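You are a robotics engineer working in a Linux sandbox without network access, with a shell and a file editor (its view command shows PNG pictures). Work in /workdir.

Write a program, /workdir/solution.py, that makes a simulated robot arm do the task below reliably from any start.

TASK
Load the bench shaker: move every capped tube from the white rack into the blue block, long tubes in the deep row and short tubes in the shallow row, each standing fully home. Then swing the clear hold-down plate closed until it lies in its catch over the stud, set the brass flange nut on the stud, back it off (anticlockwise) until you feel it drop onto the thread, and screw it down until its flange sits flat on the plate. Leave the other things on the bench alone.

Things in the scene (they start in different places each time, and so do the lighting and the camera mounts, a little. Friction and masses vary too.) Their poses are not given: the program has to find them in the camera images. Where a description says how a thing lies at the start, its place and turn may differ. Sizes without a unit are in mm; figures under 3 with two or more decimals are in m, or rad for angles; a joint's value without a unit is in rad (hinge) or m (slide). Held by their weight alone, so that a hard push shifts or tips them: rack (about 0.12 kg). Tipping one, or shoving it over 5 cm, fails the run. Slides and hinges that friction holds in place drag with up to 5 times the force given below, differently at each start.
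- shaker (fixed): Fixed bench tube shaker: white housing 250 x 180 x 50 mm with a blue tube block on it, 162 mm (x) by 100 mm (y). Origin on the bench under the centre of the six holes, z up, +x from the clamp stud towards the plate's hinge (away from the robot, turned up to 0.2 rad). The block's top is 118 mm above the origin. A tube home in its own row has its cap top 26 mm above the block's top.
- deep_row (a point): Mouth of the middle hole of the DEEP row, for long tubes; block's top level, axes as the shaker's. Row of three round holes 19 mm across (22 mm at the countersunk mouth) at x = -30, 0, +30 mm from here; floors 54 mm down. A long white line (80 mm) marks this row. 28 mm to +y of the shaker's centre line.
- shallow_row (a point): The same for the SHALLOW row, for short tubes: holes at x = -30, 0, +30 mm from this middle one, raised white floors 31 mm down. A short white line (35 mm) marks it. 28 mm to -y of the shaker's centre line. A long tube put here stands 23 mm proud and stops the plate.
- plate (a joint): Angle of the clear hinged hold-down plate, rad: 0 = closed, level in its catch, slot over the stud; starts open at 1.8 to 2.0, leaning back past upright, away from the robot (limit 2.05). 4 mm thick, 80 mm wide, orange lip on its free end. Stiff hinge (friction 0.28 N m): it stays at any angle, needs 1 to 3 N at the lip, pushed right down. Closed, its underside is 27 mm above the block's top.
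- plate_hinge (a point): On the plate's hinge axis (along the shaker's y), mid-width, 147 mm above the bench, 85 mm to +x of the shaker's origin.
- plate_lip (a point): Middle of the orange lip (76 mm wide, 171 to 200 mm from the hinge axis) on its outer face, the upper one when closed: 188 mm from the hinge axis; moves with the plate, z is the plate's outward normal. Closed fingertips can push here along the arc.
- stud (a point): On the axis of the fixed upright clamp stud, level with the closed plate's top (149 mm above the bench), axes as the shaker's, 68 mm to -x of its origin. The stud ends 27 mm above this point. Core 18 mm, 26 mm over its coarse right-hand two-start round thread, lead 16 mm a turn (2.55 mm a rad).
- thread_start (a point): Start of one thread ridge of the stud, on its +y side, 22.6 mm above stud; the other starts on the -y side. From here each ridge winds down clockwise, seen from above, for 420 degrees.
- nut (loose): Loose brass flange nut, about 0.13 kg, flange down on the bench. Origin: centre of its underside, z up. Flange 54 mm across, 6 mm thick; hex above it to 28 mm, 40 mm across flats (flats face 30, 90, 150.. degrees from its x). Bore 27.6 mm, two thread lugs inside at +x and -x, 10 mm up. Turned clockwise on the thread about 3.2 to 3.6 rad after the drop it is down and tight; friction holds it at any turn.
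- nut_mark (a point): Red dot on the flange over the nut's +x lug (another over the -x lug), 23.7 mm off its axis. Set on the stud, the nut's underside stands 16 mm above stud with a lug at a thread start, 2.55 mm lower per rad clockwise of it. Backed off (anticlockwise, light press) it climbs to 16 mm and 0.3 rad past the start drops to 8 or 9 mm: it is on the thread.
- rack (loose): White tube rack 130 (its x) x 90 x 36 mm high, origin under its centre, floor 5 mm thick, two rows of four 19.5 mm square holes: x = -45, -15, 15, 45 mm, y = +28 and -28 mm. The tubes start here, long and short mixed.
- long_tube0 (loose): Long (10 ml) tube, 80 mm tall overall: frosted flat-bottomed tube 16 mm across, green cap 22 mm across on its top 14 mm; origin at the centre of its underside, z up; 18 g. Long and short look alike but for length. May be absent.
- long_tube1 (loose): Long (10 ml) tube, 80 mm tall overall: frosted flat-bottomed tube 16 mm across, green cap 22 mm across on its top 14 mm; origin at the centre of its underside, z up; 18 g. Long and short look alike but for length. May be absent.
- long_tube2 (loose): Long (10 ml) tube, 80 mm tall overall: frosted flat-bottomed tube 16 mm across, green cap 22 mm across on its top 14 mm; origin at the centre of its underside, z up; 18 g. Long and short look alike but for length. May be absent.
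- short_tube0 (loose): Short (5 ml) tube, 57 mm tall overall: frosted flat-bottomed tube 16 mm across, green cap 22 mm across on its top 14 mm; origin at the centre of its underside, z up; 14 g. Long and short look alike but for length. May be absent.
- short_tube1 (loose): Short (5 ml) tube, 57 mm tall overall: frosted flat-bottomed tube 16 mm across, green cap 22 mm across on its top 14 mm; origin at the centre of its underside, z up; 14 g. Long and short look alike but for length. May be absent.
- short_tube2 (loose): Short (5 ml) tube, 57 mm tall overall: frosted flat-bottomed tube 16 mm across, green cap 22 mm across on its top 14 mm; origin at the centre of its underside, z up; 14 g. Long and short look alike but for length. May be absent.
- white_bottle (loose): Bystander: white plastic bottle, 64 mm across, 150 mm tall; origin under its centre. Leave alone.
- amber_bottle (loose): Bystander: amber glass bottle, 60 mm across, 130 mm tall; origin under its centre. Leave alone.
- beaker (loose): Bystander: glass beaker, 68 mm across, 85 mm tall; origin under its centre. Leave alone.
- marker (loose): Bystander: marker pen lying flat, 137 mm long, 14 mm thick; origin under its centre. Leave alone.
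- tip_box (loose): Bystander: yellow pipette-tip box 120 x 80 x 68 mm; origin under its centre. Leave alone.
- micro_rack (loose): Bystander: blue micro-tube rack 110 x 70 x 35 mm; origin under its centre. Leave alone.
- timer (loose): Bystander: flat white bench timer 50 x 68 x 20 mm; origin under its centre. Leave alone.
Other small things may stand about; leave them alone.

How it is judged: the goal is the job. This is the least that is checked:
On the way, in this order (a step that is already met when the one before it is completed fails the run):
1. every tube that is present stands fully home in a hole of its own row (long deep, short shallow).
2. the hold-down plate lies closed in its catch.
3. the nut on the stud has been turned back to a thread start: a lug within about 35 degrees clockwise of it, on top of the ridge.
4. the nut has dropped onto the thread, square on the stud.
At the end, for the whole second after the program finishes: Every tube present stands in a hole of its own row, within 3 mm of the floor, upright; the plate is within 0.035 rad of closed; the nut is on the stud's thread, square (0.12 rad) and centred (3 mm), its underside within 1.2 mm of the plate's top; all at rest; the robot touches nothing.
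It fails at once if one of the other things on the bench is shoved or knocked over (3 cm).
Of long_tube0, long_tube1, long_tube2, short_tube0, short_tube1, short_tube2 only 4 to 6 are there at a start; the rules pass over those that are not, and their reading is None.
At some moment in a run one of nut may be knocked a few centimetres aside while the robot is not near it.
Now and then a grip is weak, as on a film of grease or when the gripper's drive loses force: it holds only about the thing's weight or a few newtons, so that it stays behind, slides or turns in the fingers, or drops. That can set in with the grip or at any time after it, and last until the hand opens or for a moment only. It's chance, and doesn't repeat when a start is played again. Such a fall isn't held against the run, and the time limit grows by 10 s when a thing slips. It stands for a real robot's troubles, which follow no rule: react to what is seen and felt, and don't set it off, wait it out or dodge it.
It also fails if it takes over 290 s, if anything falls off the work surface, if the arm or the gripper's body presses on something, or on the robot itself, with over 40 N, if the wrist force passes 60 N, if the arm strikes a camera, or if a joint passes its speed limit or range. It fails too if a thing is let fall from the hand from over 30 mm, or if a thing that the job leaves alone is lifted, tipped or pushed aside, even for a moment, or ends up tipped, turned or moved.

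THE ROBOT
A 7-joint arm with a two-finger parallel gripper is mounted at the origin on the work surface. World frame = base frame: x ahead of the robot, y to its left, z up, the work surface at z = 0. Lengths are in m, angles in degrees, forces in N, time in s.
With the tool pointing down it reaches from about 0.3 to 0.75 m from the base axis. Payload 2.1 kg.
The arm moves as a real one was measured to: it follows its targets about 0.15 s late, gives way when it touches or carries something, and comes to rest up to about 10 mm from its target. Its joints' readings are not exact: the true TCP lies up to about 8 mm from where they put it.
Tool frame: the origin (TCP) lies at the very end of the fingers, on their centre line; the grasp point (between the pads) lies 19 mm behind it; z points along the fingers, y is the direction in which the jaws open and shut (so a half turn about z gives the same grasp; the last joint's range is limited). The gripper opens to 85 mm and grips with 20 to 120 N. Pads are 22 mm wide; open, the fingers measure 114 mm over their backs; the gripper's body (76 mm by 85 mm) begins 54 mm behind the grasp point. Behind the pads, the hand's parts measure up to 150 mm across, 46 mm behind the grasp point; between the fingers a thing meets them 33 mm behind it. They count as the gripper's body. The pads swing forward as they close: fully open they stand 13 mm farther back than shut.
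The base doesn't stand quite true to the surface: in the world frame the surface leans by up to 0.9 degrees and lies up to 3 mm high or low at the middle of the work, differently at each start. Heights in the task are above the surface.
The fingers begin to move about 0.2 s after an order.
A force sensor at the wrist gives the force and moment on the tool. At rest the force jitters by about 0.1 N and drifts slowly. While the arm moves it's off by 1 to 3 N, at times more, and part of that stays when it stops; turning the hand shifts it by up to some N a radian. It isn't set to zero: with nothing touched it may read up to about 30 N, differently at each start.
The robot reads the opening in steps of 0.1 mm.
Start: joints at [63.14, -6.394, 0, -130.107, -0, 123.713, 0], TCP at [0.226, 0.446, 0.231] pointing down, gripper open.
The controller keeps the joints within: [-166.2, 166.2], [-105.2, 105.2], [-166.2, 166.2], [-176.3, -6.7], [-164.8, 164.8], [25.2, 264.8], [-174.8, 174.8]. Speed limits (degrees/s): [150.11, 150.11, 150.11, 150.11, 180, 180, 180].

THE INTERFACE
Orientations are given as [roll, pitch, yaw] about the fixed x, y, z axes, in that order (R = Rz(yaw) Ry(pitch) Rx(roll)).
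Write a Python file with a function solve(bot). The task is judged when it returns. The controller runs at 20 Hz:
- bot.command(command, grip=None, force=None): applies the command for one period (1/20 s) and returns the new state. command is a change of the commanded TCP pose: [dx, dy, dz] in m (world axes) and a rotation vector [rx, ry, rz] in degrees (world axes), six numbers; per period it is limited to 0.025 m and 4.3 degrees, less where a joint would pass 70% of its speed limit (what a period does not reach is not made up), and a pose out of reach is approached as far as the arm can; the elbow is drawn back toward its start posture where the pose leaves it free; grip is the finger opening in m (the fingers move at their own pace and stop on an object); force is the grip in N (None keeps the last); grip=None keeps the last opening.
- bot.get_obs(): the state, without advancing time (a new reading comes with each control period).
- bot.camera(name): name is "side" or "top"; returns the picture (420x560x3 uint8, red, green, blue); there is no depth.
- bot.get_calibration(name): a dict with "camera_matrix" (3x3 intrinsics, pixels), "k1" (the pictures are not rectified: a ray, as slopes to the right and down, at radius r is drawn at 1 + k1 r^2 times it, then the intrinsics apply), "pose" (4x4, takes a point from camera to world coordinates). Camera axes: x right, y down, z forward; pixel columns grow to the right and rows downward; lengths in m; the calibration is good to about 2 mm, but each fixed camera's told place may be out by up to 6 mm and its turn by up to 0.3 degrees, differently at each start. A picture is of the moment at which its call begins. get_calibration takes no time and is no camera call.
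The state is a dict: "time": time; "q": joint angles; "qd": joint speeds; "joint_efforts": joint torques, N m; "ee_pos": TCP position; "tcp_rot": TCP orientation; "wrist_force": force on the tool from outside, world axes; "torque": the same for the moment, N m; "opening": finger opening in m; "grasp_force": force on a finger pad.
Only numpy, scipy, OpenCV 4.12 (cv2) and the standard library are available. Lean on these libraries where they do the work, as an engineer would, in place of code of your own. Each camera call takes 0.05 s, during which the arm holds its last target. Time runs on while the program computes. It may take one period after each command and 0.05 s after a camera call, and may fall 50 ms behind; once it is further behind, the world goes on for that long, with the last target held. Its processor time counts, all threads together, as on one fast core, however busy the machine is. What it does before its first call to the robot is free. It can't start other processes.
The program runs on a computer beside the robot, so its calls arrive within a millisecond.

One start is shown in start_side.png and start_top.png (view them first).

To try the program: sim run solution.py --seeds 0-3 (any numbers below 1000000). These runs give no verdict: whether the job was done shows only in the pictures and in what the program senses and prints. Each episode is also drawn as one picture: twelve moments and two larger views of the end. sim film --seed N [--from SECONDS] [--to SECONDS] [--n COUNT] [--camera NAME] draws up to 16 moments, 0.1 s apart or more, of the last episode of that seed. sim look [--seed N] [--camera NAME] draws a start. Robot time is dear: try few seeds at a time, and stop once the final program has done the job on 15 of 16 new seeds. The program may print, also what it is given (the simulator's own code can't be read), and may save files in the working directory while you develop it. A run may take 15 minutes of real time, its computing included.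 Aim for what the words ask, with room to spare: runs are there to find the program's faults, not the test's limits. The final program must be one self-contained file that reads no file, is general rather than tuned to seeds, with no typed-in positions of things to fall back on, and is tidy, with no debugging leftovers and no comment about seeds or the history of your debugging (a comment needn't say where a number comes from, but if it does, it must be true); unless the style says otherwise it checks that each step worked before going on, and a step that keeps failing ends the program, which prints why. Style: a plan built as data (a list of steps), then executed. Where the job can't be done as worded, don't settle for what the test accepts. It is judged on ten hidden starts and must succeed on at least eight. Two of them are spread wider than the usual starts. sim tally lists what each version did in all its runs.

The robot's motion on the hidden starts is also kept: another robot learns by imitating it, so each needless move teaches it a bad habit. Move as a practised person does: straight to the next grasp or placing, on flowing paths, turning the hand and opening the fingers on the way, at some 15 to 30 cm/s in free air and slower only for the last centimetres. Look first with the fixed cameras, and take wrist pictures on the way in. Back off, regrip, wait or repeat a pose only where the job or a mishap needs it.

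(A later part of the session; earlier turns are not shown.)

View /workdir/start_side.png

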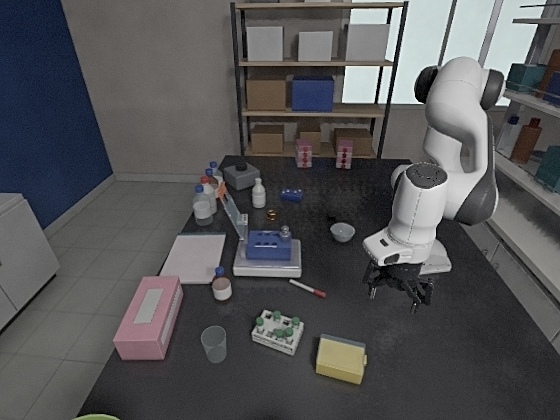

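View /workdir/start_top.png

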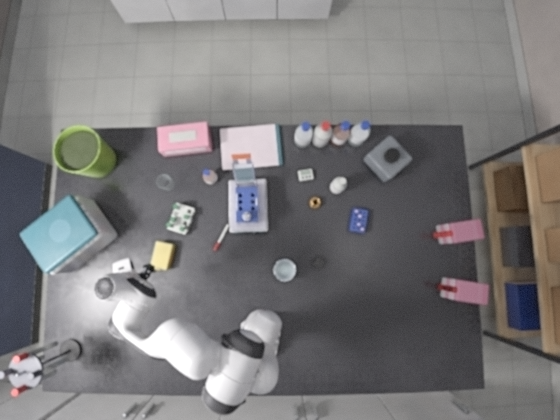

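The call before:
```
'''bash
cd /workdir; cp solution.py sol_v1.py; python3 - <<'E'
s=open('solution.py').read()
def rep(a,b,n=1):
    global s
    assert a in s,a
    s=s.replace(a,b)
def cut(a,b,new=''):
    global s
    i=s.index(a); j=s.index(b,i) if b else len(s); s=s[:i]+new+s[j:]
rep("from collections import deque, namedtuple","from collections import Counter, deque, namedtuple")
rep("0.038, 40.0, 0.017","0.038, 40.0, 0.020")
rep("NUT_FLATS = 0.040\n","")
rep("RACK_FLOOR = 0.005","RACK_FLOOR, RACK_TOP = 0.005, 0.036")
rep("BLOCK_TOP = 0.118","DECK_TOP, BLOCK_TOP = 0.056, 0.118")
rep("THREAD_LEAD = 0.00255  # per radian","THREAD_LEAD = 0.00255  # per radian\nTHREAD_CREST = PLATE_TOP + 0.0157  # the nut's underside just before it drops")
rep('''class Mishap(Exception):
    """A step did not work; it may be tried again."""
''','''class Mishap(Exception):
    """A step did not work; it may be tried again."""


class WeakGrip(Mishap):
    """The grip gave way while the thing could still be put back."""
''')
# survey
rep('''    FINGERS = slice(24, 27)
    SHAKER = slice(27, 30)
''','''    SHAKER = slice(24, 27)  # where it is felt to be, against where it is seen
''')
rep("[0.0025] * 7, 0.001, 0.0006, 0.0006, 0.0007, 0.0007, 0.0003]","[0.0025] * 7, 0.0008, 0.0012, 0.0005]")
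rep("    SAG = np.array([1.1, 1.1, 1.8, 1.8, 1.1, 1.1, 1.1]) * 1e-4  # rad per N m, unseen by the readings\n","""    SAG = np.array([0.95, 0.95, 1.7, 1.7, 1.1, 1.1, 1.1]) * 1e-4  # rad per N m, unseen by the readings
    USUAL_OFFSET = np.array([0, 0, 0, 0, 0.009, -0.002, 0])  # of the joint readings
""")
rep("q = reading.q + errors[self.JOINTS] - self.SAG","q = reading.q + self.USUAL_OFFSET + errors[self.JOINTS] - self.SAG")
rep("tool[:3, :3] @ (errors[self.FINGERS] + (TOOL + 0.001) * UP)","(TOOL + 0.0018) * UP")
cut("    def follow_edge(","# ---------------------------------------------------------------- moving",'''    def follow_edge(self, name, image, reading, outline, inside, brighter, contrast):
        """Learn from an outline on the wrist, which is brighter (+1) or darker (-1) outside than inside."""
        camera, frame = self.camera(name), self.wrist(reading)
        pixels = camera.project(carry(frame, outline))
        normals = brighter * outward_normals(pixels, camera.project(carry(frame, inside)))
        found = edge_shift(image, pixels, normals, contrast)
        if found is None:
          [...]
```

View /workdir/d/a0.png

```text
0 0.23 [ 569.3  -13.  -195.3] [576.8 314.5   3.6] [0.08, 0.057, 0.08, 0.057, 0.057] 1.9626818479026351 [ 572.2 -294.5 -407.7] [-0.2  8.  -0.2]
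1 0.19 [569.5 -32.3 176.5] [463.9 404.8  24.4] [0.08, 0.057, 0.08, 0.057] 1.957728232197722 [ 503.7 -340.7  218.3] [0.1 2.8 4.7]
2 0.17 [ 559.2   -9.8 -159.4] [ 576.1  173.5 -524.5] [0.08, 0.057, 0.057, 0.08, 0.08] 1.9166515292898407 [ 443.3 -401.7 -275. ] [-0.8  8.5 -1.3]
3 0.22 [546.9 -18.6  27.7] [416.8 394.   27.1] [0.08, 0.057, 0.08, 0.08, 0.057, 0.057] 1.810865155062086 [ 390.3 -309.7 -349. ] [-0.2  0.6 -0.4]
4 0.19 [ 581.1   13.3 -158.2] [515.8 297.  154.6] [0.08, 0.057, 0.057, 0.057, 0.08] 1.9249301214728407 [ 477.  -216.6  293.1] [-0.3  2.7  2.6]
5 0.19 [495.9 -18.6 104.4] [531.2 229.  -88.7] [0.08, 0.057, 0.08, 0.057] 1.9670414071684619 [ 396.1 -384.6   15.8] [ 0.1 10.6 -2. ]
6 0.19 [568.3  -5.6 -48.8] [581.1 214.1  68. ] [0.08, 0.057, 0.08, 0.08, 0.057, 0.057] 2.008225963981266 [ 515.1 -246.4  485.5] [ 0.1  1.2 -0.1]
7 0.18 [ 554.5   56.4 -103.7] [484.8 259.2 -40.8] [0.057, 0.057, 0.08, 0.08, 0.057] 1.8497394842328758 [ 433.4 -291.8 -321.5] [0.4 8.  0.2]
8 0.18 [551.6  -7.   -5.7] [ 554.   278.9 -174.3] [0.057, 0.08, 0.057, 0.08, 0.08] 1.9962490298807096 [ 446.4 -172.  -114.3] [ 0.6  3.5 -0.1]
9 0.22 [581.5  -8.5 115.2] [ 531.6  294.4 -200.9] [0.057, 0.08, 0.08, 0.08, 0.057, 0.057] 1.9475877713021972 [ 444.  -261.2  -30.2] [-1.7  0.1  5.3]
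10 0.19 [ 581.7  -17.3 -139.4] [ 424.7  242.9 -285.7] [0.057, 0.057, 0.08, 0.08] 1.9142257770953328 [ 539.6 -376.4  223.2] [-0.6  7.   5. ]
11 0.2 [ 516.2  -70.  -187.9] [471.  224.8 598.6] [0.057, 0.08, 0.057, 0.08, 0.08] 1.841402228272663 [ 585.9 -345.9 -249.5] [-0.3 -3.1 -0.9]
0.09000611305236816
0.08607673645019531
0.08480691909790039
0.08472847938537598
```

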